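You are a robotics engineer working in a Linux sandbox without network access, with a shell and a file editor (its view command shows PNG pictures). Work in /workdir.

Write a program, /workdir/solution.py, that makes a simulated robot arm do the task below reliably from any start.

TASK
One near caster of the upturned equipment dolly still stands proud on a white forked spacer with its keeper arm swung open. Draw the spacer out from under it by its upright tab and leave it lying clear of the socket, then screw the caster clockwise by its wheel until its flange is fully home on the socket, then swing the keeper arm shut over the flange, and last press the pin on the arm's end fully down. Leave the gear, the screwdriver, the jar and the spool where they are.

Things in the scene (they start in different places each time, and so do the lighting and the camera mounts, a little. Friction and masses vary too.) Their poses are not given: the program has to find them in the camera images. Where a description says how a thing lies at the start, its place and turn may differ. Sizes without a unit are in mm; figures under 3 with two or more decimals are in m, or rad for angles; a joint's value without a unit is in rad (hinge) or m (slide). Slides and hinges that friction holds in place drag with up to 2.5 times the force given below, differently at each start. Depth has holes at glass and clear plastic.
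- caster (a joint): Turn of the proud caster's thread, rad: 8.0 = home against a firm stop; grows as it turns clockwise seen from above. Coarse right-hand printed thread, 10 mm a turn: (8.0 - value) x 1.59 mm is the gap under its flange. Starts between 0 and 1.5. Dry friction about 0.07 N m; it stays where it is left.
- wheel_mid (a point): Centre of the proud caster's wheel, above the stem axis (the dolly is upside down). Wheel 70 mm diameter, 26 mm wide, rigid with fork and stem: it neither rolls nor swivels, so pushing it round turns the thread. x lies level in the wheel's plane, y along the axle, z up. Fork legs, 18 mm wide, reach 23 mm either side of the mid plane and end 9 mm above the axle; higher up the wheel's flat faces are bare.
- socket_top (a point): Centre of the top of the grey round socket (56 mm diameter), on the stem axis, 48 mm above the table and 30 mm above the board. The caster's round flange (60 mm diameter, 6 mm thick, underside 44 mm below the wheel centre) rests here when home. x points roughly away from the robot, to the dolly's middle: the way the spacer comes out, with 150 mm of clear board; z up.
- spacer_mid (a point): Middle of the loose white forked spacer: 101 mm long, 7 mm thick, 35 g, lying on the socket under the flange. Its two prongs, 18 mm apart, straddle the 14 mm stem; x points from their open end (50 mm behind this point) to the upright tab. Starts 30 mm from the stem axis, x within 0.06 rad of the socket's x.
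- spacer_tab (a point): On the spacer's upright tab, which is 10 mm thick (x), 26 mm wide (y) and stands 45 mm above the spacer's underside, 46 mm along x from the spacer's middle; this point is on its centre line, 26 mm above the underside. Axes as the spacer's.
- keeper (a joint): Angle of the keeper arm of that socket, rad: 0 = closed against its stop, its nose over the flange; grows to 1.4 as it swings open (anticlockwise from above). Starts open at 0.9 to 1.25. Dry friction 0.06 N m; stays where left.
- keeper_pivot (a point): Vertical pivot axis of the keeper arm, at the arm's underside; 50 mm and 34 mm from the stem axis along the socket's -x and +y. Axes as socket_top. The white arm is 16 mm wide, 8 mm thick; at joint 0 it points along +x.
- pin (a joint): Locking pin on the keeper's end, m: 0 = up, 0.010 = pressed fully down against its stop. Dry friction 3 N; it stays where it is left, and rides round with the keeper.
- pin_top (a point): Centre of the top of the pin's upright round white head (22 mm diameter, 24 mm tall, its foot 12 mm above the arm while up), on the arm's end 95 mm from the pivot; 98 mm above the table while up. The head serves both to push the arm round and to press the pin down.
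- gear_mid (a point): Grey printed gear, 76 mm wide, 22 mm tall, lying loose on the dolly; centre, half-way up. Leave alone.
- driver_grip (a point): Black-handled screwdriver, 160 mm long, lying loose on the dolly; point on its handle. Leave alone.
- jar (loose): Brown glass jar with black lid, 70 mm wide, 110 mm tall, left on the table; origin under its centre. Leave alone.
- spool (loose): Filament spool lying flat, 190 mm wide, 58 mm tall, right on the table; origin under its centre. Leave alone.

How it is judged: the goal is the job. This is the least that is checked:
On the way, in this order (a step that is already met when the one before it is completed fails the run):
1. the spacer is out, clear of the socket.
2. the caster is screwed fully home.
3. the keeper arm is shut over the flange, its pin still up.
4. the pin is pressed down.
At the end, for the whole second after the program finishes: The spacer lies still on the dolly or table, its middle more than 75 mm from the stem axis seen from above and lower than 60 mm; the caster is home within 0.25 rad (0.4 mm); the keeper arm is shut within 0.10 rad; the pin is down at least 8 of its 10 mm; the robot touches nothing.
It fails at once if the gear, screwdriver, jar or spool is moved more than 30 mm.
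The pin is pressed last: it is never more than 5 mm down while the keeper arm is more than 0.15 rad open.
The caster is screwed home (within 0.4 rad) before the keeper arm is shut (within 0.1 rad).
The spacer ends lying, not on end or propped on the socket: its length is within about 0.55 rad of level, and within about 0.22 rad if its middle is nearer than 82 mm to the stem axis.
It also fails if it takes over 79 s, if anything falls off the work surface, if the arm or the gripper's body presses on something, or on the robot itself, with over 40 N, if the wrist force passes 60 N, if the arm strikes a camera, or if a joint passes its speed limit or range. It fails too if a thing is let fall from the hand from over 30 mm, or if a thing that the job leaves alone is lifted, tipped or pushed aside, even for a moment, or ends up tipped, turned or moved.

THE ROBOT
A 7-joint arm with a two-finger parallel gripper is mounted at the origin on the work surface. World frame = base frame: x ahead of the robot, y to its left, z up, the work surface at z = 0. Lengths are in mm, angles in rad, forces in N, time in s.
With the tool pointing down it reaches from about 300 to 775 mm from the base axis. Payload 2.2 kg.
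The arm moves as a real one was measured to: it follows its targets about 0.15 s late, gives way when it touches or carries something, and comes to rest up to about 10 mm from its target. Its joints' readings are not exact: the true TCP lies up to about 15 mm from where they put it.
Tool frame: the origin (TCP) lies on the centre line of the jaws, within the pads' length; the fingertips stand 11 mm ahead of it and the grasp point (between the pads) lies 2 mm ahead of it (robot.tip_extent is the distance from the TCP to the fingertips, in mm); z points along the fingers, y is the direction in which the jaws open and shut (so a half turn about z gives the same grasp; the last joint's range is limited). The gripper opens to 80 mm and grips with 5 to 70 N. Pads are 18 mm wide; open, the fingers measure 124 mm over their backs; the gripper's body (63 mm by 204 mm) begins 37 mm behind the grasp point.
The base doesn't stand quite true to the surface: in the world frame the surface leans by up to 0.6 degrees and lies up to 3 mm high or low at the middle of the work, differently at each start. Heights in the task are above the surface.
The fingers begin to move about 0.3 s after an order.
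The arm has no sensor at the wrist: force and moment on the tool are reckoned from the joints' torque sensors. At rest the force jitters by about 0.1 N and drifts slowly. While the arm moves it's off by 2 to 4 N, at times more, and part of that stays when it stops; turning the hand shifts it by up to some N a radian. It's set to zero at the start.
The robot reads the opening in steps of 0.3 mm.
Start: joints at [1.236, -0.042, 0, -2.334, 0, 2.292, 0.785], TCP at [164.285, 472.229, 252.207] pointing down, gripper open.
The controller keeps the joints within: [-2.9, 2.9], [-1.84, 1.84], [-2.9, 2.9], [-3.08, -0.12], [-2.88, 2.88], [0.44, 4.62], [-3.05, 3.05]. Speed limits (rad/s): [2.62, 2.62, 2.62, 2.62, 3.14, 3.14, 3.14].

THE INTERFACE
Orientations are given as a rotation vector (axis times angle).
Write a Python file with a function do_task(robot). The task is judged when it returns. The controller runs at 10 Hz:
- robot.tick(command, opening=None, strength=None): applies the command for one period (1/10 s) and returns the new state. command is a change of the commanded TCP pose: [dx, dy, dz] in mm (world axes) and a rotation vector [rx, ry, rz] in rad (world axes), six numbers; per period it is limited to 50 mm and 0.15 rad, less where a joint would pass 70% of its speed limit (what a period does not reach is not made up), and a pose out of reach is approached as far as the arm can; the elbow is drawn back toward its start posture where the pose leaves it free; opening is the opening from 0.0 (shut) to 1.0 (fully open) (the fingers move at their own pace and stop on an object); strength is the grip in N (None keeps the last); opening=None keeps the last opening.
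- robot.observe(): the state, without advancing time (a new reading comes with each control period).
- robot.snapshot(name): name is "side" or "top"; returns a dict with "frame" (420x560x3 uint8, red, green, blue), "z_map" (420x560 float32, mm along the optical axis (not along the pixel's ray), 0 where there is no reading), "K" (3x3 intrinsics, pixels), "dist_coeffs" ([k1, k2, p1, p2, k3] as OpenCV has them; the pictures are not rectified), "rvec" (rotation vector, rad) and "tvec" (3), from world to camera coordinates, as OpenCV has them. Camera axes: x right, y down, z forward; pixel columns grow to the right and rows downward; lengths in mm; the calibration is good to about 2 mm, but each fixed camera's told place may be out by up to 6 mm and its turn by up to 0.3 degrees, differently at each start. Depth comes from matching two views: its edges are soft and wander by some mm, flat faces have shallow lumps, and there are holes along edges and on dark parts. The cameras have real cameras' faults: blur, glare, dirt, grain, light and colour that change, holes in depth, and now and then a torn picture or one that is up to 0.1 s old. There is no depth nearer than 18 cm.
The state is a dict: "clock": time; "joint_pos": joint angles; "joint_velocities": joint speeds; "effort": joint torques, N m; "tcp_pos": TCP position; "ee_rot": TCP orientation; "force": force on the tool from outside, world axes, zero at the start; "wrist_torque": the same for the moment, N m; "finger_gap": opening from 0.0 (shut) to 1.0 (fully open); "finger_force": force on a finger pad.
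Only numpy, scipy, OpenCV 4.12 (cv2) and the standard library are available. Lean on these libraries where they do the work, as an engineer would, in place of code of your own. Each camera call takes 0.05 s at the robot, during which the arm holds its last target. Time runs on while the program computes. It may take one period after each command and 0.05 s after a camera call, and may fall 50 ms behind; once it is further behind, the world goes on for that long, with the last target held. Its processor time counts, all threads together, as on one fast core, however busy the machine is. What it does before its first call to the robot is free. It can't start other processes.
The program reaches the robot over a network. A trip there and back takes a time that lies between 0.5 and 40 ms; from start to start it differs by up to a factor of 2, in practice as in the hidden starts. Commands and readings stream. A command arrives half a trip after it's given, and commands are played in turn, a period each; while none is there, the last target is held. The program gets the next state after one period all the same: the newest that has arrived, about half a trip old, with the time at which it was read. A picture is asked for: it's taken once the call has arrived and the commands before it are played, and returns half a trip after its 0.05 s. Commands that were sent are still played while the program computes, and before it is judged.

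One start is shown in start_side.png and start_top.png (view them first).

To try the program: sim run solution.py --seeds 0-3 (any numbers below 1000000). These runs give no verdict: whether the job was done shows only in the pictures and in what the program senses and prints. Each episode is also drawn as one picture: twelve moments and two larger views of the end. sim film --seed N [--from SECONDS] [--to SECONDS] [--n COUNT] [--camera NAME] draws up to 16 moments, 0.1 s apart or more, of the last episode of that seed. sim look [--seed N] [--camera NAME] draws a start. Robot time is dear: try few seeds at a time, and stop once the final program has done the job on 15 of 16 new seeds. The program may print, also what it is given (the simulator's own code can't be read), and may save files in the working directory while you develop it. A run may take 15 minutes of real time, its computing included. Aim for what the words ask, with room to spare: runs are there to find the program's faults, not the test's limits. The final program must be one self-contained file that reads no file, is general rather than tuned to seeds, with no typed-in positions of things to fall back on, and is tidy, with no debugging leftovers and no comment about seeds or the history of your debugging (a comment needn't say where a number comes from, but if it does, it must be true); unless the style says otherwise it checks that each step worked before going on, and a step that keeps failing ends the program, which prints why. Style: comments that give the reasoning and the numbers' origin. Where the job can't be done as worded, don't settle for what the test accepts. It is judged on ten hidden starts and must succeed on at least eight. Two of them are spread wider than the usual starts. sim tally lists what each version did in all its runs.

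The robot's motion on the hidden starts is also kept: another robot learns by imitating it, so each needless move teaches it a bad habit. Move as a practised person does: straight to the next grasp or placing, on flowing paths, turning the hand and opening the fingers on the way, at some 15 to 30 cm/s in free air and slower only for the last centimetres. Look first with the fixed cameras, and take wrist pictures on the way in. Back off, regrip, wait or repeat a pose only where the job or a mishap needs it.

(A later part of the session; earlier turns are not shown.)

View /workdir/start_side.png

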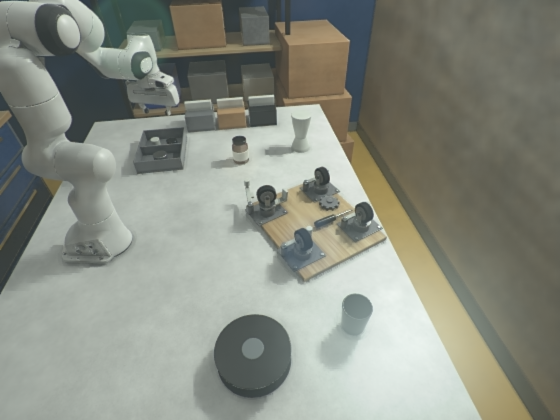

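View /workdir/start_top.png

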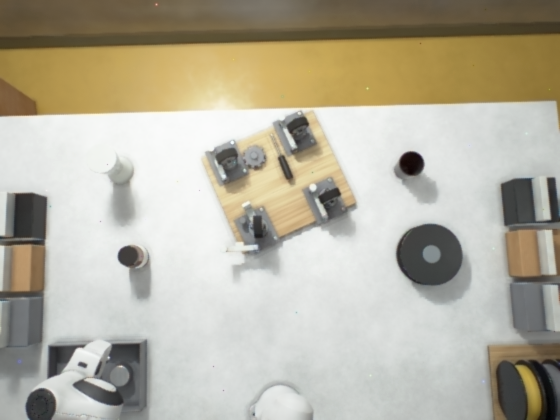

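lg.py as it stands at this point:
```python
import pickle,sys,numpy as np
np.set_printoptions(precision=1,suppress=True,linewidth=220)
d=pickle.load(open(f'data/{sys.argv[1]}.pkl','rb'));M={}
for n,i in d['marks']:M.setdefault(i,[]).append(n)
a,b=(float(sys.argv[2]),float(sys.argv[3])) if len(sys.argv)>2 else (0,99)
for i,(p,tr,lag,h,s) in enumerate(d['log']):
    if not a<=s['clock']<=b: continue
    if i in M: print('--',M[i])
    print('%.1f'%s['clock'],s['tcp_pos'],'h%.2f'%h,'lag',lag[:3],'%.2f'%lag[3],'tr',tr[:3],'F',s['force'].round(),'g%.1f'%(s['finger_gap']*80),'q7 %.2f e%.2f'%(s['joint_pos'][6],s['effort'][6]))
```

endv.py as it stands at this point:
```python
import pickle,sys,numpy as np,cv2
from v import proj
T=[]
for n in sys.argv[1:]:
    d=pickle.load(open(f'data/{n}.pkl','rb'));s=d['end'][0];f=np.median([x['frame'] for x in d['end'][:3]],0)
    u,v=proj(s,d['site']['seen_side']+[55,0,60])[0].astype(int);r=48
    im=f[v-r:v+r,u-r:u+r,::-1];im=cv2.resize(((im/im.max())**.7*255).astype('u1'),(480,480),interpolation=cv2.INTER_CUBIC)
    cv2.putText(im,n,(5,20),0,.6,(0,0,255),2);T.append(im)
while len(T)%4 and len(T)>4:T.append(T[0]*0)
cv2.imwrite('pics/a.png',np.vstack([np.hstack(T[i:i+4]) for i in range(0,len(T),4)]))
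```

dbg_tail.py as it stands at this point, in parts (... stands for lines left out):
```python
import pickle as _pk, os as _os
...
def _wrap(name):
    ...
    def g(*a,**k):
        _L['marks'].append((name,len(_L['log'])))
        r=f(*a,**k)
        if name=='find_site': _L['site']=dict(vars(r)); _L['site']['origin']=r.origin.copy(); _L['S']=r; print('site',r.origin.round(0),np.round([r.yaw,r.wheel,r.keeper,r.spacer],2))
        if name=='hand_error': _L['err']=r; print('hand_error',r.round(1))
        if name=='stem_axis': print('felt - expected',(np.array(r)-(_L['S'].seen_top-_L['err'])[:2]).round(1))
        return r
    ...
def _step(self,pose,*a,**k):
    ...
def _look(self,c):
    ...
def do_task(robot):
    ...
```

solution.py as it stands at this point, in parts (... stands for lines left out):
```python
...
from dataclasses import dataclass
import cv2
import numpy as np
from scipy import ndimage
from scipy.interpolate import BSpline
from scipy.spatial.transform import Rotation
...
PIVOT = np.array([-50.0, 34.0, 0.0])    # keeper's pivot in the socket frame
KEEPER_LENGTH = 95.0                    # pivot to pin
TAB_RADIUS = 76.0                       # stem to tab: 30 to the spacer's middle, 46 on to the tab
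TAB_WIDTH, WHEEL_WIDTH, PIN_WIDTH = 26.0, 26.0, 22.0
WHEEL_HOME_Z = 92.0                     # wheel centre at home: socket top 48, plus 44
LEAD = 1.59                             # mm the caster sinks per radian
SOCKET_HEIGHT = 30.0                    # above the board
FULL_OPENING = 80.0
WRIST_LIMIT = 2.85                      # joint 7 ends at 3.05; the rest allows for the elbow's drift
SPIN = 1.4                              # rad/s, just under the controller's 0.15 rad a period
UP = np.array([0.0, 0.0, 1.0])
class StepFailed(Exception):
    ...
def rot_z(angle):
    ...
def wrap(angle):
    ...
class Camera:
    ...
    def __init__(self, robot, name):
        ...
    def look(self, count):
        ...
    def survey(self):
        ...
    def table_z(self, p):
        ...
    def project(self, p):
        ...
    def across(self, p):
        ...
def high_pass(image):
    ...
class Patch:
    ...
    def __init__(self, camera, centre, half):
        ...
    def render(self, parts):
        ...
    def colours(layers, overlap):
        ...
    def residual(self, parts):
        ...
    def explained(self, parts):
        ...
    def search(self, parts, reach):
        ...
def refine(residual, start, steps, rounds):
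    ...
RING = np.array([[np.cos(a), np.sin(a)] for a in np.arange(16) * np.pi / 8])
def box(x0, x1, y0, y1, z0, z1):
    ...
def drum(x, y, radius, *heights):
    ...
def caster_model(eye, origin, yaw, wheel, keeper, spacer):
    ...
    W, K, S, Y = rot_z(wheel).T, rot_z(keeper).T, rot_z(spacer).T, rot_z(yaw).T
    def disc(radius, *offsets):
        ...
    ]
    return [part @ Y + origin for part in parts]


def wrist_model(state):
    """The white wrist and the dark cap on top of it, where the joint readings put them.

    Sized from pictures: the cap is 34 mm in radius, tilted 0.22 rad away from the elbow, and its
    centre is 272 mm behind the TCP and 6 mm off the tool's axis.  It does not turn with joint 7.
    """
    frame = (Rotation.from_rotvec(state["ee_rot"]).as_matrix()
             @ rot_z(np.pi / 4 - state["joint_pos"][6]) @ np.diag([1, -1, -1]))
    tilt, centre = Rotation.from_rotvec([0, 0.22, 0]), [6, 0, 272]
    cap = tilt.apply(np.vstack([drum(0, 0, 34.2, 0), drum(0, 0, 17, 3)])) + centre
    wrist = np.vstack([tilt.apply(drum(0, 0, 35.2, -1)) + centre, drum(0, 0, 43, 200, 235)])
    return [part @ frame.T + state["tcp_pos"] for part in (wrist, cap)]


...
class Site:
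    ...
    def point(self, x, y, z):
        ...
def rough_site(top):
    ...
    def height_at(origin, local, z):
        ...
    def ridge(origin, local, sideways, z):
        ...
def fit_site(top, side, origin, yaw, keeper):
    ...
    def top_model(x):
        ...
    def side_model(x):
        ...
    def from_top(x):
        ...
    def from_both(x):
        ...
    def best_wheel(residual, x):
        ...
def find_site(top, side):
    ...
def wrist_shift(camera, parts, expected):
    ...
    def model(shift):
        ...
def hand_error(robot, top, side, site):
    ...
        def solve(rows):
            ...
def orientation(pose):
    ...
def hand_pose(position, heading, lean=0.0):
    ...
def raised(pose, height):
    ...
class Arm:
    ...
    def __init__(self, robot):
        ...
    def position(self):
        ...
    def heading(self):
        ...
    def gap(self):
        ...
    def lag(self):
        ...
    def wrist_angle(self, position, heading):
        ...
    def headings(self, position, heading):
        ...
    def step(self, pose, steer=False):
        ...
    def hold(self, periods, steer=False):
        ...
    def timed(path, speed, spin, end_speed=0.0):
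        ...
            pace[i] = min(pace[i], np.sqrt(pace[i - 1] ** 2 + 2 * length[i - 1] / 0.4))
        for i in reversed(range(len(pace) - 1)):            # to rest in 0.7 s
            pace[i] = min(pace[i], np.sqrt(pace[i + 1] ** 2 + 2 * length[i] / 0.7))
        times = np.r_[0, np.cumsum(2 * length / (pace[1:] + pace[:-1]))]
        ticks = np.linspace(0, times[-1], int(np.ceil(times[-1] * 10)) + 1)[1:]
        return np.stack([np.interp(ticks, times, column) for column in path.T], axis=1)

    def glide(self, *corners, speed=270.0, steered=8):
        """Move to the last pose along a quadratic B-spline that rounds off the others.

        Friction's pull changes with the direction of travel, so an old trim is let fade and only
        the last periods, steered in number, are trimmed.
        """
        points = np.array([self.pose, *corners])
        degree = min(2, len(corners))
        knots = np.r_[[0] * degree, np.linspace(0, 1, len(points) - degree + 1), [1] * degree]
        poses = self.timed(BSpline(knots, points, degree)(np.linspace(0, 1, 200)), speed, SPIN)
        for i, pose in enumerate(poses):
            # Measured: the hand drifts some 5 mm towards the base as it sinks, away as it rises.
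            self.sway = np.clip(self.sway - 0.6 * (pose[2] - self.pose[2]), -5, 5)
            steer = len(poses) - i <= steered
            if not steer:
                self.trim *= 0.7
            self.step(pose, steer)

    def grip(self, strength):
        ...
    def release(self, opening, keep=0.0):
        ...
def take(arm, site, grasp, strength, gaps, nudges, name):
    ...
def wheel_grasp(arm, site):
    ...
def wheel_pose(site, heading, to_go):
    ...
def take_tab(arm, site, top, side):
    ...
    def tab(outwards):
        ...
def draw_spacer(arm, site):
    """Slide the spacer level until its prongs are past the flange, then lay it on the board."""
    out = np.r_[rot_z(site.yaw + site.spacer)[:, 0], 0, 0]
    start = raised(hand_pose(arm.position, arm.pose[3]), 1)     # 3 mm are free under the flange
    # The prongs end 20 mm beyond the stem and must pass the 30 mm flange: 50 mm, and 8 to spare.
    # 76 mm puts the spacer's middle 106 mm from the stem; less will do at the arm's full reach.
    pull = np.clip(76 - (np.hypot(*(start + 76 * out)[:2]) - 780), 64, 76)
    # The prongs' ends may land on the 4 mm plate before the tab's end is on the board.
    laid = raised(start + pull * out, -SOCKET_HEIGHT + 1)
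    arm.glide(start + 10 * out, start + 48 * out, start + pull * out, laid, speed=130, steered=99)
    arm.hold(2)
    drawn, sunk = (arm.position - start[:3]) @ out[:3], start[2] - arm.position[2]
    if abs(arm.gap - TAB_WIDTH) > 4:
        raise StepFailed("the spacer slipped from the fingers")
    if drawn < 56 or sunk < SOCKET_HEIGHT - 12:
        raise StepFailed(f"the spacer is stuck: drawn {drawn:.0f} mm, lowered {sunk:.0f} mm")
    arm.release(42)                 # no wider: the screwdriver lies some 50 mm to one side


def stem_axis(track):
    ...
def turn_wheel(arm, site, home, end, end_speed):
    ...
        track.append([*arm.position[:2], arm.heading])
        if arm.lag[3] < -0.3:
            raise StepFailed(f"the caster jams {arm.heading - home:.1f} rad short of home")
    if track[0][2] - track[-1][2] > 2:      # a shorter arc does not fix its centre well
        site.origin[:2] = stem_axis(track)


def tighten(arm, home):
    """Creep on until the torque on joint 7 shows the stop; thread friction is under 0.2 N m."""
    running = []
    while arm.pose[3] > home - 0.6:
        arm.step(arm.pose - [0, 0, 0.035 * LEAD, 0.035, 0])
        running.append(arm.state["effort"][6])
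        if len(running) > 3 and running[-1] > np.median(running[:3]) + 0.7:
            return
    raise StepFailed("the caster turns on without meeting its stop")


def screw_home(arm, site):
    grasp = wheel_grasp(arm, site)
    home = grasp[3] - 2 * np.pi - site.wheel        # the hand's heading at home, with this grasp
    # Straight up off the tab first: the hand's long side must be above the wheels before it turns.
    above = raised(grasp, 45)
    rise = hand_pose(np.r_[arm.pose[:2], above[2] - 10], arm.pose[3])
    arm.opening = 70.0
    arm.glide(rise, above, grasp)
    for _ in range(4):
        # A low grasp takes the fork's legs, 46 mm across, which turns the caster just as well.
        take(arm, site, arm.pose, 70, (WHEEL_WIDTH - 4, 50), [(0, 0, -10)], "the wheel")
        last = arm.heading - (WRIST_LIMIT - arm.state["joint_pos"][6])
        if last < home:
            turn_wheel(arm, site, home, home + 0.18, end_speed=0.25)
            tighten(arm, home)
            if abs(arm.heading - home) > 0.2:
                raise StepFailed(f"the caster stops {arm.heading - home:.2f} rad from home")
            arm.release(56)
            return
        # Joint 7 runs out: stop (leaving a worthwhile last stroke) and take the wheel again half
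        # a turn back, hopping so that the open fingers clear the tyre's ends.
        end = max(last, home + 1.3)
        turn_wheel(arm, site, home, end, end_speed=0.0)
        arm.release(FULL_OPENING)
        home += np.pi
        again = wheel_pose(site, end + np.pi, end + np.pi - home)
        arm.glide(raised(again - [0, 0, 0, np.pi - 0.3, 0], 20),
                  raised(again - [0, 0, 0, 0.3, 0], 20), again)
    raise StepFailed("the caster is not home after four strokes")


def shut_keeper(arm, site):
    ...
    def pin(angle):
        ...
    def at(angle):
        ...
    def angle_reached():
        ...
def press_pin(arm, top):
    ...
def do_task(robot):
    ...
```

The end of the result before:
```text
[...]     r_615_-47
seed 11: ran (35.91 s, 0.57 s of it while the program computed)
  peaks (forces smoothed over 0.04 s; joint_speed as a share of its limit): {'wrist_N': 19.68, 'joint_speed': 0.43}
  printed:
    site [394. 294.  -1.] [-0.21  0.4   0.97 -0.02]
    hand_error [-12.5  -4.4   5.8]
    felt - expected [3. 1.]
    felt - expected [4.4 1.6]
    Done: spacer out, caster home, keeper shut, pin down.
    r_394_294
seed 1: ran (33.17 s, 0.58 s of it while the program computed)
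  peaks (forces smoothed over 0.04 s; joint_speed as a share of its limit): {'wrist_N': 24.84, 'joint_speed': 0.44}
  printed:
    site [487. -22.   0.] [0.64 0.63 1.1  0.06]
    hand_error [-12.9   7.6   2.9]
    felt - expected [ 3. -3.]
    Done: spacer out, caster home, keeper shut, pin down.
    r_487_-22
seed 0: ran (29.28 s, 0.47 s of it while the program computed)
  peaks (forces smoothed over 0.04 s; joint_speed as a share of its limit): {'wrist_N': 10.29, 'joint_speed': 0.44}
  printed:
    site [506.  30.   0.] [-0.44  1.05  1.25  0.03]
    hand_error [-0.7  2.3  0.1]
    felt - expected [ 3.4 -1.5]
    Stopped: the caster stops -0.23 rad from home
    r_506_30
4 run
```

```bash
cd /workdir; python3 lg.py r_506_30 4 40 | awk '/--/||NR<110||NR>205' | cut -c1-130;  python3 endv.py r_615_-47 r_394_294 r_487_-22 r_506_30
```

View /workdir/pics/a.png

```text
4.1 [576.1  -1.5 141.2] h2.71 lag [ 3.8  1.5 -2.6] 0.02 tr [0. 0. 0.] F [-10.  -4.  -0.] g55.9 q7 -2.04 e-0.53
4.2 [578.8  -2.8 137.4] h2.72 lag [ 2.7  1.  -1.6] 0.02 tr [0. 0. 0.] F [-10.  -3.  -1.] g55.9 q7 -2.05 e-0.57
4.3 [580.1  -2.4 136.3] h2.72 lag [ 1.7  0.1 -1.2] 0.01 tr [0. 0. 0.] F [-8. -6. -1.] g55.9 q7 -2.05 e-0.44
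-- ['hand_error']
4.5 [581.4  -1.1 136.3] h2.72 lag [ 0.5 -1.2 -1.2] 0.01 tr [0. 0. 0.] F [-10.  -6.  -1.] g55.9 q7 -2.05 e-0.50
4.6 [581.3  -0.9 136. ] h2.72 lag [ 0.4 -1.4 -1.8] 0.02 tr [ 0.1 -0.3 -0.3] F [-10.  -5.  -0.] g55.9 q7 -2.05 e-0.47
4.7 [581.   -0.4 134.8] h2.72 lag [-0.1 -1.9 -3.9] 0.02 tr [ 0.2 -0.8 -0.6] F [-10.  -4.   1.] g55.9 q7 -2.05 e-0.50
4.8 [580.3  -0.3 130. ] h2.72 lag [-0.6 -2.  -5.8] 0.02 tr [ 0.3 -1.3 -0.8] F [-10.  -4.   1.] g55.9 q7 -2.05 e-0.54
4.9 [578.7  -0.9 120.4] h2.72 lag [-0.2 -1.4 -5.7] 0.02 tr [ 0.4 -1.7 -0.9] F [-10.  -5.   0.] g55.9 q7 -2.05 e-0.54
5.0 [577.3  -1.7 108.8] h2.72 lag [ 0.3 -0.6 -3.7] 0.02 tr [ 0.5 -1.8 -1. ] F [-11.  -5.  -1.] g55.9 q7 -2.06 e-0.56
5.1 [576.9  -2.2  98.6] h2.72 lag [ 0.3 -0.1 -1.4] 0.02 tr [ 0.6 -1.8 -1.1] F [-11.  -5.   0.] g55.9 q7 -2.06 e-0.58
5.2 [576.7  -2.4  91.6] h2.72 lag [ 0.3  0.2 -0.2] 0.02 tr [ 0.7 -1.8 -1.1] F [-10.  -5.   0.] g55.9 q7 -2.06 e-0.52
5.3 [576.8  -2.3  87.8] h2.72 lag [ 0.2  0.1 -0.3] 0.02 tr [ 0.7 -1.8 -1.1] F [-8. -4. -1.] g55.9 q7 -2.06 e-0.48
5.4 [577.   -2.1  86.4] h2.72 lag [-0.  -0.1 -0.8] 0.02 tr [ 0.7 -1.8 -1.3] F [-9. -4. -0.] g55.9 q7 -2.06 e-0.43
5.5 [577.2  -2.1  86.1] h2.72 lag [-0.2 -0.2 -1.1] 0.02 tr [ 0.7 -1.9 -1.6] F [-9. -5. -0.] g55.9 q7 -2.06 e-0.30
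5.6 [577.3  -2.2  85.9] h2.72 lag [-0.3 -0.1 -0.8] 0.01 tr [ 0.6 -1.9 -1.8] F [-10.  -5.   0.] g55.9 q7 -2.06 e-0.27
5.7 [577.3  -2.3  85.6] h2.73 lag [-0.3  0.1 -0.6] 0.01 tr [ 0.6 -1.9 -1.8] F [-10.  -6.  -1.] g51.2 q7 -2.06 e-0.12
5.8 [577.3  -2.4  85.4] h2.73 lag [-0.3  0.1 -0.4] 0.01 tr [ 0.6 -1.9 -1.8] F [-10.  -5.  -0.] g41.9 q7 -2.06 e-0.11
5.9 [577.3  -2.5  85.2] h2.73 lag [-0.3  0.2 -0.1] 0.01 tr [ 0.6 -1.9 -1.8] F [-9. -5. -0.] g32.0 q7 -2.06 e0.00
6.0 [577.4  -2.6  85. ] h2.73 lag [-0.4  0.3  0. ] 0.00 tr [ 0.6 -1.9 -1.8] F [-9. -4.  0.] g25.4 q7 -2.06 e0.05
6.1 [577.5  -2.5  84.9] h2.74 lag [-0.5  0.2  0.2] 0.00 tr [ 0.6 -1.9 -1.8] F [-10.  -3.  -0.] g25.4 q7 -2.06 e0.07
-- ['draw_spacer']
6.2 [577.5  -2.4  84.8] h2.74 lag [-0.6  0.1  0.2] -0.00 tr [ 0.5 -1.8 -1.7] F [-9. -4.  0.] g25.4 q7 -2.06 e0.20
6.3 [577.8  -2.4  84.9] h2.74 lag [-0.1 -0.1  0.2] -0.00 tr [ 0.4 -1.9 -1.7] F [-10.  -4.  -0.] g25.4 q7 -2.06 e0.20
6.4 [579.4  -3.5  85.8] h2.74 lag [ 1.2 -0.3 -0.6] -0.01 tr [ 0.5 -1.9 -1.8] F [-10.  -5.  -1.] g25.4 q7 -2.06 e0.21
6.5 [583.4  -5.9  87.4] h2.74 lag [ 2.9 -0.4 -1.8] -0.00 tr [ 0.7 -1.7 -2.3] F [-12.  -5.  -2.] g25.4 q7 -2.06 e0.08
6.6 [590.9  -9.1  88.3] h2.74 lag [ 4.  -0.8 -2.5] -0.00 tr [ 0.9 -1.6 -2.9] F [-10.  -6.  -1.] g25.4 q7 -2.06 e0.06
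6.7 [601.9 -13.9  88.6] h2.74 lag [ 3.7 -0.7 -2.8] 0.00 tr [ 1.  -1.4 -3.6] F [-9. -4. -2.] g25.4 q7 -2.06 e-0.12
6.8 [613.5 -19.   88.4] h2.73 lag [ 2.7 -0.1 -2.5] 0.00 tr [ 1.1 -1.2 -4.3] F [-11.  -4.  -2.] g25.4 q7 -2.06 e-0.31
6.9 [623.4 -23.1  87.3] h2.73 lag [ 1.6  0.2 -1.5] 0.01 tr [ 1.3 -1.  -4.6] F [-10.  -6.   3.] g25.4 q7 -2.06 e-0.22
7.0 [631.6 -25.9  85.8] h2.73 lag [ 0.7 -0.   0. ] 0.01 tr [ 1.3 -1.  -4.6] F [-10.  -5.  -2.] g25.4 q7 -2.06 e-0.28
7.1 [638. -28.  84.] h2.73 lag [-0.1 -0.4  0.8] 0.01 tr [ 1.3 -1.1 -4.4] F [-11.  -4.   0.] g25.4 q7 -2.06 e-0.31
7.2 [642.8 -29.5  80.8] h2.73 lag [-0.6 -0.7  0.4] 0.01 tr [ 1.2 -1.3 -4.4] F [-9. -3. -1.] g25.4 q7 -2.06 e-0.29
7.3 [645.7 -30.8  75. ] h2.73 lag [-0.5 -0.7 -0.1] 0.01 tr [ 1.1 -1.5 -4.4] F [-9. -7. -1.] g25.4 q7 -2.06 e-0.11
7.4 [646.6 -31.6  67.2] h2.73 lag [ 0.  -0.5  0.8] 0.01 tr [ 1.1 -1.6 -4.4] F [-9. -6. -0.] g25.4 q7 -2.06 e-0.15
7.5 [647.  -32.1  60.4] h2.73 lag [ 0.1 -0.2  2.2] 0.01 tr [ 1.2 -1.6 -4.2] F [-16.  -4.  29.] g25.4 q7 -2.06 e-0.17
7.6 [648.9 -32.5  60.7] h2.73 lag [-1.6  0.1 -1.6] 0.01 tr [ 0.8 -1.6 -4.4] F [-9. -3.  4.] g25.4 q7 -2.06 e-0.13
7.7 [649.  -32.5  60.7] h2.73 lag [-1.7  0.1 -3.4] 0.01 tr [ 0.8 -1.6 -4.4] F [-10.  -3.   5.] g25.4 q7 -2.06 e-0.10
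7.8 [649.  -32.5  60.6] h2.73 lag [-1.7  0.1 -3.8] 0.00 tr [ 0.8 -1.6 -4.4] F [-10.  -3.   6.] g25.4 q7 -2.06 e-0.07
7.9 [649.  -32.5  60.6] h2.73 lag [-1.7  0.1 -3.8] 0.00 tr [0. 0. 0.] F [-11.  -3.   7.] g25.4 q7 -2.06 e-0.00
8.0 [649.1 -32.5  60.6] h2.74 lag [ 0.1 -0.4 -4. ] 0.00 tr [0. 0. 0.] F [-11.  -4.   7.] g25.4 q7 -2.06 e0.10
8.1 [649.2 -32.3  60.7] h2.74 lag [ 0.9 -0.6 -2.2] -0.00 tr [0. 0. 0.] F [-9. -4.  4.] g25.4 q7 -2.06 e0.21
8.2 [649.1 -31.8  60.6] h2.74 lag [-0.1 -0.7  0. ] -0.01 tr [0. 0. 0.] F [-9. -5.  0.] g30.2 q7 -2.05 e0.24
8.3 [649.1 -30.9  60.5] h2.74 lag [-0.1 -1.6  0.1] -0.01 tr [0. 0. 0.] F [-10.  -5.   1.] g39.2 q7 -2.05 e0.20
-- ['screw_home']
8.4 [649.1 -30.8  60.5] h2.74 lag [-0.  -1.7  0.2] -0.01 tr [0. 0. 0.] F [-11.  -6.   1.] g41.6 q7 -2.05 e0.20
8.5 [649.  -31.1  60.4] h2.74 lag [-0.  -1.4  1.8] -0.01 tr [0. 0. 0.] F [-9. -5.  1.] g41.9 q7 -2.05 e0.23
8.6 [649.6 -31.4  62. ] h2.74 lag [-0.8 -1.1  6.3] -0.01 tr [0. 0. 0.] F [-9. -7. -2.] g41.9 q7 -2.05 e0.31
8.7 [651.4 -31.3  70. ] h2.74 lag [-3.2 -0.9 10.3] -0.01 tr [0. 0. 0.] F [-10.  -4.  -1.] g46.7 q7 -2.05 e0.21
8.8 [652.4 -30.5  86.8] h2.73 lag [-6.6 -0.7 11.5] -0.01 tr [0. 0. 0.] F [-8. -4. -3.] g55.9 q7 -2.04 e0.28
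8.9 [650.2 -28.7 110. ] h2.71 lag [-10.   -0.1   9.5] -0.01 tr [0. 0. 0.] F [-9. -7. -2.] g65.8 q7 -2.02 e0.39
9.0 [642.8 -25.5 133.2] h2.69 lag [-11.5   0.6   5.4] -0.02 tr [0. 0. 0.] F [-10.  -6.   0.] g69.4 q7 -1.99 e0.31
9.1 [630.3 -20.6 150.5] h2.65 lag [-11.2   0.8   2.5] -0.03 tr [0. 0. 0.] F [-8. -5. -1.] g70.0 q7 -1.94 e0.39
9.2 [614.  -12.9 160.2] h2.60 lag [-10.7  -0.2   2.8] -0.04 tr [0. 0. 0.] F [-8. -4.  1.] g70.0 q7 -1.88 e0.37
9.3 [593.8  -3.4 164.2] h2.53 lag [-9.1 -1.8  4.2] -0.04 tr [-0.4 -1.2  0.8] F [-9. -3. -0.] g70.0 q7 -1.80 e0.34
9.4 [571.8   6.  165.1] h2.46 lag [-6.5 -3.   4.8] -0.05 tr [-1.  -2.4  2. ] F [-10.  -4.  -0.] g70.0 q7 -1.71 e0.36
9.5 [551.8  13.8 164.5] h2.40 lag [-4.7 -3.1  4.3] -0.05 tr [-1.6 -3.5  3.1] F [-8. -1. -1.] g70.0 q7 -1.63 e0.26
9.6 [535.1  19.1 162.4] h2.33 lag [-3.6 -1.8  2.6] -0.05 tr [-2.1 -4.1  3.9] F [-8. -4.  0.] g70.0 q7 -1.55 e0.37
9.7 [523.1  22.5 158.5] h2.28 lag [-3.6 -0.1 -0. ] -0.04 tr [-2.6 -4.3  4.3] F [-8. -2. -1.] g70.0 q7 -1.49 e0.30
9.8 [515.2  24.6 151.8] h2.24 lag [-3.7  1.2 -2.2] -0.03 tr [-3.  -4.2  4.5] F [-6. -1.  1.] g70.0 q7 -1.45 e0.28
9.9 [509.   25.2 144.8] h2.22 lag [-1.3  2.2 -4. ] -0.02 tr [-3.1 -3.7  4.4] F [-8. -2.  1.] g70.0 q7 -1.42 e0.29
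10.0 [505.3  25.  140.1] h2.20 lag [ 1.1  3.  -6. ] -0.01 tr [-2.8 -3.   4.1] F [-9. -2. -1.] g70.0 q7 -1.41 e0.34
10.1 [504.3  24.7 137.4] h2.20 lag [ 1.9  3.3 -6.9] -0.01 tr [-2.3 -2.2  2.8] F [-7.  0.  2.] g70.0 q7 -1.40 e0.25
10.2 [504.6  24.7 136.4] h2.20 lag [ 1.6  3.3 -6.7] -0.01 tr [-1.9 -1.4  1.1] F [-7. -1. -0.] g70.0 q7 -1.40 e0.35
10.3 [504.9  25.1 136.1] h2.19 lag [ 1.3  3.  -6.4] -0.01 tr [-1.5 -0.7 -0.5] F [-6. -2.  1.] g70.0 q7 -1.40 e0.39
10.4 [505.   25.7 135.3] h2.19 lag [ 1.2  2.4 -5.6] -0.00 tr [-1.5 -0.7 -0.5] F [-7. -1.  1.] g65.2 q7 -1.40 e0.31
10.5 [505.1  26.5 133.8] h2.19 lag [ 1.1  1.5 -4.1] -0.00 tr [-1.5 -0.7 -0.5] F [-8. -1.  0.] g55.9 q7 -1.40 e0.29
10.6 [505.1  27.2 132.2] h2.19 lag [ 1.1  0.9 -2.5] -0.00 tr [-1.5 -0.7 -0.5] F [-7. -2.  1.] g46.1 q7 -1.39 e0.35
10.7 [505.1  27.4 131.6] h2.19 lag [ 1.1  0.6 -1.9] -0.00 tr [-1.5 -0.7 -0.5] F [-7. -2.  1.] g36.2 q7 -1.39 e0.37
10.8 [506.2  28.3 131.9] h2.19 lag [-0.  -0.2 -2.2] -0.01 tr [-1.5 -0.7 -0.5] F [-3.  1. -5.] g26.6 q7 -1.39 e0.46
10.9 [506.3  28.8 131.7] h2.20 lag [-0.1 -0.8 -2. ] -0.01 tr [-1.5 -0.7 -0.5] F [-9. -2.  4.] g26.6 q7 -1.39 e0.33
-- ['turn_wheel']
11.0 [506.3  28.8 131.7] h2.20 lag [-0.1 -0.8 -2. ] -0.01 tr [-1.5 -0.7 -0.5] F [-8. -1.  3.] g26.6 q7 -1.39 e0.44
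11.1 [506.3  28.8 131.7] h2.18 lag [-0.1 -0.8 -2. ] -0.01 tr [-1.5 -0.7 -0.5] F [-8. -3.  2.] g26.6 q7 -1.38 e0.51
11.2 [506.3  28.8 131.7] h2.16 lag [-0.1 -0.8 -2.1] -0.02 tr [-1.5 -0.7 -0.5] F [-7. -1. -1.] g26.6 q7 -1.35 e0.58
11.3 [506.4  28.8 131.7] h2.11 lag [-0.2 -0.8 -2.1] -0.03 tr [-1.5 -0.7 -0.5] F [-6.  1. -1.] g26.6 q7 -1.31 e0.63
11.4 [506.6  29.2 131.5] h2.03 lag [-0.4 -1.1 -2.2] -0.06 tr [-1.5 -0.7 -0.5] F [-3. -0. -2.] g26.6 q7 -1.22 e0.67
11.5 [506.9  29.3 131.4] h1.92 lag [-0.7 -1.3 -2.2] -0.08 tr [-1.5 -0.7 -0.5] F [-3.  1. -1.] g26.6 q7 -1.11 e0.61
11.6 [507.3  29.6 131.2] h1.80 lag [-1.1 -1.6 -2.2] -0.09 tr [-1.5 -0.7 -0.5] F [-3.  1.  0.] g26.6 q7 -0.99 e0.62
11.7 [507.6  29.8 131. ] h1.66 lag [-1.4 -1.8 -2.3] -0.10 tr [-1.5 -0.7 -0.5] F [ 0.  3. -2.] g26.6 q7 -0.85 e0.57
11.8 [508.   30.  130.8] h1.53 lag [-1.8 -2.  -2.3] -0.10 tr [-1.5 -0.7 -0.5] F [ 2.  4. -3.] g26.6 q7 -0.72 e0.52
11.9 [508.3  30.2 130.5] h1.39 lag [-2.1 -2.2 -2.3] -0.10 tr [-1.5 -0.7 -0.5] F [ 4.  3. -3.] g26.6 q7 -0.58 e0.56
12.0 [508.7  30.3 130.3] h1.25 lag [-2.5 -2.3 -2.3] -0.11 tr [-1.5 -0.7 -0.5] F [ 4.  2. -3.] g26.6 q7 -0.45 e0.62
12.1 [509.2  30.4 130.1] h1.11 lag [-3.  -2.4 -2.3] -0.11 tr [-1.5 -0.7 -0.5] F [ 5.  2. -2.] g26.6 q7 -0.31 e0.60
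12.2 [509.6  30.4 129.9] h0.98 lag [-3.4 -2.4 -2.3] -0.11 tr [-1.5 -0.7 -0.5] F [ 6.  3. -2.] g26.6 q7 -0.18 e0.54
12.3 [510.   30.2 129.7] h0.84 lag [-3.8 -2.2 -2.3] -0.11 tr [-1.5 -0.7 -0.5] F [ 7.  2. -4.] g26.6 q7 -0.05 e0.52
12.4 [510.5  30.2 129.4] h0.70 lag [-4.3 -2.2 -2.3] -0.11 tr [-1.5 -0.7 -0.5] F [ 8.  1. -5.] g26.6 q7 0.09 e0.51
12.5 [511.   30.1 129.2] h0.56 lag [-4.8 -2.  -2.3] -0.10 tr [-1.5 -0.7 -0.5] F [11.  1. -3.] g26.6 q7 0.22 e0.39
12.6 [511.4  29.7 129. ] h0.42 lag [-5.2 -1.7 -2.3] -0.10 tr [-1.5 -0.7 -0.5] F [10. -0. -4.] g26.3 q7 0.36 e0.40
12.7 [511.8  29.5 128.8] h0.28 lag [-5.6 -1.4 -2.3] -0.10 tr [-1.5 -0.7 -0.5] F [11. -2. -3.] g26.3 q7 0.49 e0.34
12.8 [512.2  29.1 128.5] h0.14 lag [-6.  -1.1 -2.3] -0.10 tr [-1.5 -0.7 -0.5] F [13. -3. -5.] g26.3 q7 0.63 e0.27
12.9 [512.6  28.7 128.3] h0.00 lag [-6.4 -0.7 -2.3] -0.10 tr [-1.5 -0.7 -0.5] F [11. -6. -5.] g26.3 q7 0.76 e0.30
13.0 [513.   28.3 128.1] h-0.14 lag [-6.8 -0.2 -2.3] -0.10 tr [-1.5 -0.7 -0.5] F [12. -5. -3.] g26.3 q7 0.90 e0.21
13.1 [513.3  27.7 127.9] h-0.28 lag [-7.   0.3 -2.3] -0.10 tr [-1.5 -0.7 -0.5] F [11. -7. -6.] g26.3 q7 1.03 e0.22
13.2 [513.4  27.1 127.6] h-0.42 lag [-7.2  0.9 -2.3] -0.10 tr [-1.5 -0.7 -0.5] F [ 10. -10.  -5.] g26.3 q7 1.17 e0.11
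13.3 [513.6  26.5 127.4] h-0.56 lag [-7.4  1.5 -2.2] -0.10 tr [-1.5 -0.7 -0.5] F [  9. -11.  -4.] g26.3 q7 1.31 e0.11
13.4 [513.6  25.9 127.2] h-0.69 lag [-7.4  2.2 -2.2] -0.10 tr [-1.5 -0.7 -0.5] F [  6. -11.  -4.] g26.3 q7 1.44 e0.17
13.5 [513.5  25.3 126.9] h-0.83 lag [-7.3  2.8 -2.2] -0.10 tr [-1.5 -0.7 -0.5] F [  8. -12.  -3.] g26.3 q7 1.58 e0.06
13.6 [513.5  24.7 126.7] h-0.97 lag [-7.3  3.4 -2.2] -0.10 tr [-1.5 -0.7 -0.5] F [  5. -14.  -2.] g26.3 q7 1.71 e-0.02
13.7 [513.2  24.1 126.5] h-1.11 lag [-7.   3.9 -2.2] -0.10 tr [-1.5 -0.7 -0.5] F [  4. -16.  -3.] g26.3 q7 1.85 e-0.06
13.8 [512.8  23.6 126.3] h-1.25 lag [-6.6  4.4 -2.2] -0.10 tr [-1.5 -0.7 -0.5] F [  3. -16.  -1.] g26.3 q7 1.99 e-0.06
13.9 [512.3  23.2 126. ] h-1.39 lag [-6.1  4.9 -2.2] -0.10 tr [-1.5 -0.7 -0.5] F [ -1. -16.  -2.] g26.3 q7 2.12 e-0.08
14.0 [511.8  22.8 125.8] h-1.52 lag [-5.6  5.2 -2.2] -0.10 tr [-1.5 -0.7 -0.5] F [  2. -16.  -2.] g26.3 q7 2.26 e-0.09
14.1 [511.3  22.6 125.6] h-1.65 lag [-5.1  5.4 -2.2] -0.10 tr [-1.5 -0.7 -0.5] F [ -2. -17.   0.] g26.3 q7 2.38 e-0.19
14.2 [510.9  22.5 125.4] h-1.75 lag [-4.7  5.6 -2.1] -0.09 tr [-1.5 -0.7 -0.5] F [ -5. -17.  -0.] g26.3 q7 2.49 e-0.24
14.3 [510.6  22.4 125.2] h-1.84 lag [-4.4  5.6 -2.1] -0.08 tr [-1.5 -0.7 -0.5] F [ -7. -18.   3.] g26.3 q7 2.57 e-0.29
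14.4 [510.4  22.4 125.1] h-1.91 lag [-4.2  5.6 -2. ] -0.06 tr [-1.5 -0.7 -0.5] F [ -7. -19.   6.] g26.3 q7 2.64 e-0.25
14.5 [510.3  22.4 125. ] h-1.96 lag [-4.1  5.6 -2. ] -0.05 tr [-1.5 -0.7 -0.5] F [ -9. -16.   8.] g26.3 q7 2.69 e-0.15
-- ['stem_axis']
-- ['turn_wheel']
24.1 [510.   26.4 121.3] h2.39 lag [-0.4  0.2 -0.9] 0.04 tr [ 1.6 -1.6 -2.7] F [-7. -2.  0.] g79.9 q7 -1.51 e-0.37
24.2 [510.4  26.5 120.3] h2.40 lag [-0.8  0.1 -0.2] 0.03 tr [ 1.4 -1.6 -2.7] F [-8. -4.  1.] g79.9 q7 -1.52 e-0.37
24.3 [510.6  26.5 120.1] h2.41 lag [-1.   0.1 -0. ] 0.02 tr [ 1.1 -1.6 -2.7] F [-8. -4.  0.] g79.9 q7 -1.53 e-0.38
24.4 [510.6  26.5 120.1] h2.41 lag [-1.1  0.1 -0. ] 0.02 tr [ 1.1 -1.6 -2.7] F [-8. -4.  2.] g75.4 q7 -1.53 e-0.35
24.5 [510.6  26.5 120.1] h2.42 lag [-1.1  0.1 -0. ] 0.02 tr [ 1.1 -1.6 -2.7] F [-9. -4.  1.] g66.1 q7 -1.53 e-0.41
24.6 [510.6  26.4 120.1] h2.42 lag [-1.1  0.2 -0. ] 0.02 tr [ 1.1 -1.6 -2.7] F [-9. -3.  1.] g56.2 q7 -1.53 e-0.46
24.7 [510.6  26.  120.1] h2.42 lag [-1.1  0.6  0. ] 0.02 tr [ 1.1 -1.6 -2.7] F [-10.  -2.   1.] g46.4 q7 -1.53 e-0.51
24.8 [510.6  25.7 120. ] h2.42 lag [-1.   0.9  0.1] 0.02 tr [ 1.1 -1.6 -2.7] F [-10.  -1.   1.] g36.2 q7 -1.54 e-0.56
24.9 [510.6  25.7 119.9] h2.42 lag [-1.   0.9  0.2] 0.02 tr [ 1.1 -1.6 -2.7] F [-11.  -2.   1.] g28.4 q7 -1.54 e-0.48
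25.0 [510.7  25.7 119.9] h2.42 lag [-1.1  0.9  0.2] 0.01 tr [ 1.1 -1.6 -2.7] F [-10.  -3.   2.] g28.4 q7 -1.54 e-0.46
-- ['turn_wheel']
25.1 [510.7  25.7 119.9] h2.42 lag [-1.1  0.8  0.2] 0.01 tr [ 1.1 -1.6 -2.7] F [-11.  -3.   2.] g28.4 q7 -1.54 e-0.42
25.2 [510.8  25.6 119.8] h2.42 lag [-1.2  0.9  0.3] 0.00 tr [ 1.1 -1.6 -2.7] F [-11.  -1.   3.] g28.4 q7 -1.54 e0.13
25.3 [510.8  25.6 119.8] h2.41 lag [-1.2  1.   0.2] -0.02 tr [ 1.1 -1.6 -2.7] F [-13.  -0.   5.] g28.4 q7 -1.53 e0.48
25.4 [510.9  25.5 119.7] h2.37 lag [-1.3  1.   0.2] -0.04 tr [ 1.1 -1.6 -2.7] F [-10.  -2.   7.] g28.4 q7 -1.49 e0.68
25.5 [510.9  25.5 119.5] h2.28 lag [-1.3  1.1  0.2] -0.07 tr [ 1.1 -1.6 -2.7] F [-13.  -0.   8.] g28.4 q7 -1.41 e0.54
25.6 [510.8  25.4 119.3] h2.17 lag [-1.2  1.1  0.2] -0.08 tr [ 1.1 -1.6 -2.7] F [-12.  -1.   8.] g28.4 q7 -1.31 e0.55
25.7 [510.7  25.4 119.2] h2.04 lag [-1.1  1.1  0.2] -0.10 tr [ 1.1 -1.6 -2.7] F [-12.  -1.  10.] g28.4 q7 -1.18 e0.58
25.8 [510.7  25.4 119. ] h1.91 lag [-1.1  1.2  0.1] -0.10 tr [ 1.1 -1.6 -2.7] F [-11.   1.   6.] g28.4 q7 -1.06 e0.48
25.9 [510.6  25.4 118.9] h1.78 lag [-1.   1.2  0. ] -0.10 tr [ 1.1 -1.6 -2.7] F [-9. -0.  3.] g28.4 q7 -0.93 e0.49
26.0 [510.4  25.4 118.7] h1.66 lag [-0.8  1.2 -0. ] -0.10 tr [ 1.1 -1.6 -2.7] F [-8.  2.  5.] g28.4 q7 -0.82 e0.37
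26.1 [510.2  25.4 118.6] h1.55 lag [-0.6  1.2 -0.1] -0.09 tr [ 1.1 -1.6 -2.7] F [-7.  1.  3.] g28.4 q7 -0.72 e0.43
26.2 [510.   25.4 118.5] h1.47 lag [-0.4  1.2 -0.1] -0.07 tr [ 1.1 -1.6 -2.7] F [-7. -0. -1.] g28.4 q7 -0.64 e0.49
-- ['tighten']
26.3 [509.9  25.4 118.4] h1.40 lag [-0.3  1.1 -0.1] -0.06 tr [ 1.1 -1.6 -2.7] F [-5.  1. -1.] g28.4 q7 -0.58 e0.43
26.4 [509.9  25.5 118.3] h1.35 lag [-0.3  1.1 -0. ] -0.05 tr [ 1.1 -1.6 -2.7] F [-7.  1.  1.] g28.4 q7 -0.53 e0.52
26.5 [509.8  25.5 118.3] h1.31 lag [-0.2  1.1 -0. ] -0.05 tr [ 1.1 -1.6 -2.7] F [-7.  1.  2.] g28.4 q7 -0.49 e0.51
26.6 [509.8  25.5 118.2] h1.27 lag [-0.2  1.  -0. ] -0.04 tr [ 1.1 -1.6 -2.7] F [-5. -0. -1.] g28.4 q7 -0.45 e0.56
26.7 [509.7  25.6 118.2] h1.24 lag [-0.1  1.  -0. ] -0.04 tr [ 1.1 -1.6 -2.7] F [-5.  1.  0.] g28.4 q7 -0.42 e0.48
26.8 [509.7  25.6 118.1] h1.20 lag [-0.1  1.  -0. ] -0.04 tr [ 1.1 -1.6 -2.7] F [-3.  1.  1.] g28.4 q7 -0.38 e0.46
26.9 [509.6  25.6 118. ] h1.17 lag [-0.   0.9 -0. ] -0.04 tr [ 1.1 -1.6 -2.7] F [-4.  0.  1.] g28.4 q7 -0.35 e0.51
27.0 [509.6  25.7 118. ] h1.13 lag [-0.   0.9 -0. ] -0.04 tr [ 1.1 -1.6 -2.7] F [-4.  2.  2.] g28.4 q7 -0.32 e0.41
27.1 [509.6  25.7 117.9] h1.10 lag [ 0.   0.8 -0. ] -0.04 tr [ 1.1 -1.6 -2.7] F [-1.  1. -0.] g28.4 q7 -0.28 e0.38
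27.2 [509.5  25.8 117.9] h1.06 lag [ 0.1  0.8 -0. ] -0.04 tr [ 1.1 -1.6 -2.7] F [-4.  2.  1.] g28.4 q7 -0.25 e0.43
27.3 [509.5  25.8 117.8] h1.03 lag [ 0.1  0.7 -0. ] -0.04 tr [ 1.1 -1.6 -2.7] F [-2.  0. -2.] g28.4 q7 -0.21 e0.43
27.4 [509.5  25.9 117.8] h0.99 lag [ 0.1  0.7 -0. ] -0.04 tr [ 1.1 -1.6 -2.7] F [-1.  2.  1.] g28.4 q7 -0.18 e0.33
27.5 [509.4  25.9 117.7] h0.96 lag [ 0.1  0.6 -0. ] -0.04 tr [ 1.1 -1.6 -2.7] F [-2.  2.  1.] g28.4 q7 -0.15 e0.52
27.6 [509.4  26.1 117.7] h0.93 lag [ 0.2  0.5 -0.1] -0.05 tr [ 1.1 -1.6 -2.7] F [-2.  2. -0.] g28.4 q7 -0.12 e1.03
27.7 [509.4  26.2 117.7] h0.91 lag [ 0.2  0.4 -0.1] -0.07 tr [ 1.1 -1.6 -2.7] F [-1.  0. -1.] g28.7 q7 -0.10 e1.44
```

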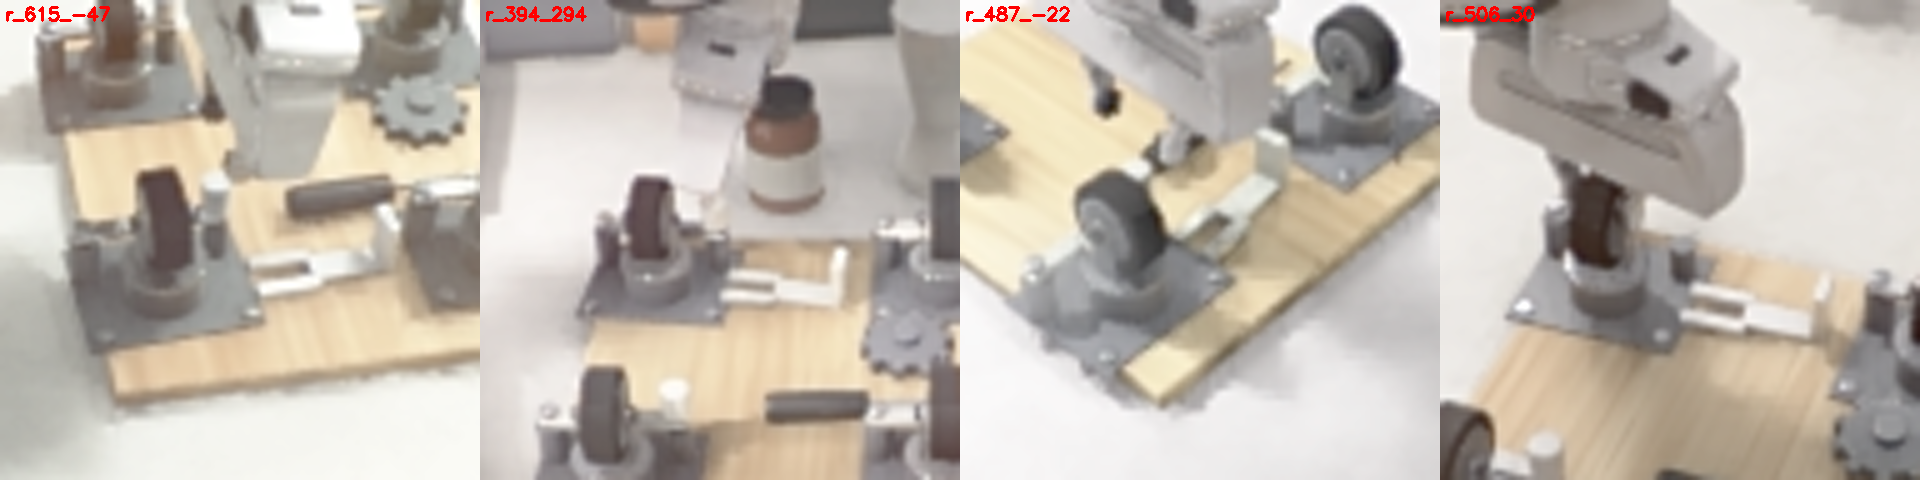

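```bash
cd /workdir; cat > ed.py <<'E'
s=open('solution.py').read()
def rep(a,b):
    global s
    assert s.count(a)==1,a
    s=s.replace(a,b)
def between(a,b,new):
    global s
    i=s.index(a);j=s.index(b,i);s=s[:i]+new+s[j:]
def save(): open('solution.py','w').write(s)
E
python3 - <<'E'
from ed import *
rep("[6, 0, 272]","[8, -1, 272]")
rep('''    Sized from pictures: the cap is 34 mm in radius, tilted 0.22 rad away from the elbow, and its
    centre is 272 mm behind the TCP and 6 mm off the tool's axis.  It does not turn with joint 7.
''','''    Sized from pictures: the cap is 34 mm in radius, 272 mm behind the TCP, and tilted 0.22 rad
    away from the elbow; it does not turn with joint 7.  Its 8 mm offset from the tool's axis was
    calibrated against the stem's place as felt by the hand.
''')
rep("steered=8)","steered=5)")
between("    # The prongs' ends may","    arm.glide(start + 10",'''    # The prongs' ends land on the 4 mm mounting plate: come to rest just there, without a knock.
    laid = raised(start + pull * out, -(SOCKET_HEIGHT - 4))
''')
between("def tighten(","def screw_home",'''def tighten(arm, home):
    """Creep on to the stop, which shows as torque on joint 7 or as the jaws being prised apart.

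    The thread's friction is under 0.2 N m, and the reading wanders by about as much.
    """
    torques, gap = [], arm.gap
    while arm.pose[3] > home - 0.6:
        arm.step(arm.pose - [0, 0, 0.035 * LEAD, 0.035, 0])
        torques.append(arm.state["effort"][6])
        if torques[-1] > np.median(torques[:3]) + 0.7 or arm.gap > gap + 1.5:
            # The wheel may sit some 0.1 rad askew in the pads; much earlier, it is not the stop.
            if arm.heading > home + 0.25:
                raise StepFailed(f"the caster jams {arm.heading - home:.2f} rad short of home")
            return
    raise StepFailed("the caster turns on without meeting its stop")


''')
rep("home + 0.18, end_speed","home + 0.22, end_speed")
between("            if abs(arm.heading - home) > 0.2","            arm.release(56)","")
between("        end = max(last","        arm.glide(raised(again -",'''        turn_wheel(arm, site, home, max(last, home + 1.3), end_speed=0.0)
        arm.hold(1)
        arm.release(FULL_OPENING)
        # The wheel lies where the hand really stopped; on the way back it falls 0.02 rad short.
        heading, home = arm.heading + np.pi + 0.02, home + np.pi
        again = wheel_pose(site, heading, heading - home)
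''')
save()
E
python3 - <<'E'
s=open('dbg_tail.py').read()
s=s.replace("        if name=='stem_axis'","""        if name=='tighten': print('home at %.2f gap %.1f e %.2f'%(a[0].heading-a[1],a[0].gap,a[0].state['effort'][6]))
        if name=='draw_spacer': print('gap %.1f'%a[0].gap)
        if name=='shut_keeper':
            x,y,_=(a[0].position-a[1].point(*PIVOT))@rot_z(a[1].yaw); print('keeper %.3f r %.1f dz %.1f'%(np.arctan2(y,x),np.hypot(x,y),a[0].position[2]-r)); _L['top']=r; _L['i']=len(_L['log'])
        if name=='press_pin': print('pin travel %.1f'%(_L['top']-min(l[4]['tcp_pos'][2] for l in _L['log'][_L['i']:] if l[4]['finger_force']>10)))
        if name=='stem_axis'""").replace("        if name=='draw_spacer': print('gap %.1f'%a[0].gap)\n","")
open('dbg_tail.py','w').write(s)
E
cat solution.py dbg_tail.py > dbg.py; sim run dbg.py --seeds 0,20,21,22,23,24 | grep -v drawn | tee o.txt; python3 endv.py $(grep -o 'r_[0-9_-]*$' o.txt)
```

View /workdir/pics/a.png

```text
seed 0: ran (37.18 s, 0.47 s of it while the program computed)
  peaks (forces smoothed over 0.04 s; joint_speed as a share of its limit): {'wrist_N': 18.3, 'joint_speed': 0.44}
  printed:
    site [506.  30.   0.] [-0.44  1.05  1.25  0.03]
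    hand_error [-2.5  3.5  0.1]
    felt - expected [ 1.8 -0.7]
    home at -0.06 gap 26.0 e 1.24
    keeper -0.014 r 95.5 dz -1.8
    pin travel 12.1
    Done: spacer out, caster home, keeper shut, pin down.
    r_506_30
seed 20: ran (33.81 s, 0.8 s of it while the program computed)
  peaks (forces smoothed over 0.04 s; joint_speed as a share of its limit): {'wrist_N': 21.47, 'joint_speed': 0.44}
  printed:
    site [ 501. -120.    1.] [-0.    1.06  1.17 -0.01]
    hand_error [-8.  -1.   2.9]
    felt - expected [1.2 1. ]
    felt - expected [2.5 0.8]
    home at -0.05 gap 25.7 e 2.39
    keeper -0.003 r 90.5 dz 1.7
    pin travel 9.7
    Done: spacer out, caster home, keeper shut, pin down.
    r_501_-120
seed 21: ran (36.81 s, 0.57 s of it while the program computed)
  peaks (forces smoothed over 0.04 s; joint_speed as a share of its limit): {'wrist_N': 20.65, 'joint_speed': 0.43}
  printed:
    site [525. 281.  -0.] [-0.48  0.96  1.17 -0.02]
    hand_error [-0.6  5.1  1.1]
    felt - expected [ 3.1 -1.9]
    felt - expected [ 4.  -1.4]
    home at 0.00 gap 25.7 e 1.41
    keeper -0.027 r 100.5 dz -0.3
    pin travel 11.9
    Done: spacer out, caster home, keeper shut, pin down.
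    r_525_281
seed 22: ran (36.86 s, 0.69 s of it while the program computed)
  peaks (forces smoothed over 0.04 s; joint_speed as a share of its limit): {'wrist_N': 17.75, 'joint_speed': 0.43}
  printed:
    site [541. 132.  -1.] [-0.47  0.29  1.03  0.06]
    hand_error [-10.   -1.2   3.7]
    felt - expected [0.7 0.9]
    home at -0.01 gap 25.7 e 1.52
    keeper -0.023 r 99.2 dz -0.3
    pin travel 11.7
    Done: spacer out, caster home, keeper shut, pin down.
    r_541_132
seed 23: ran (37.7 s, 0.5 s of it while the program computed)
  peaks (forces smoothed over 0.04 s; joint_speed as a share of its limit): {'wrist_N': 20.19, 'joint_speed': 0.44}
  printed:
    site [459. 185.  -1.] [-0.3   1.7   1.17  0.03]
    hand_error [-6.9 -2.8  0.4]
    felt - expected [0.9 0.1]
    home at -0.02 gap 25.7 e 1.31
    keeper -0.028 r 97.6 dz -0.1
    pin travel 11.3
    Done: spacer out, caster home, keeper shut, pin down.
    r_459_185
seed 24: ran (37.42 s, 0.5 s of it while the program computed)
  peaks (forces smoothed over 0.04 s; joint_speed as a share of its limit): {'wrist_N': 18.67, 'joint_speed': 0.43}
  printed:
    site [592.  84.   1.] [-0.38  0.6   1.16  0.01]
    hand_error [-12.8   9.5  -0.8]
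    felt - expected [2.1 0.2]
    home at 0.01 gap 25.7 e 1.02
    keeper -0.009 r 98.4 dz -0.9
    pin travel 12.5
    Done: spacer out, caster home, keeper shut, pin down.
    r_592_84
6 run
```

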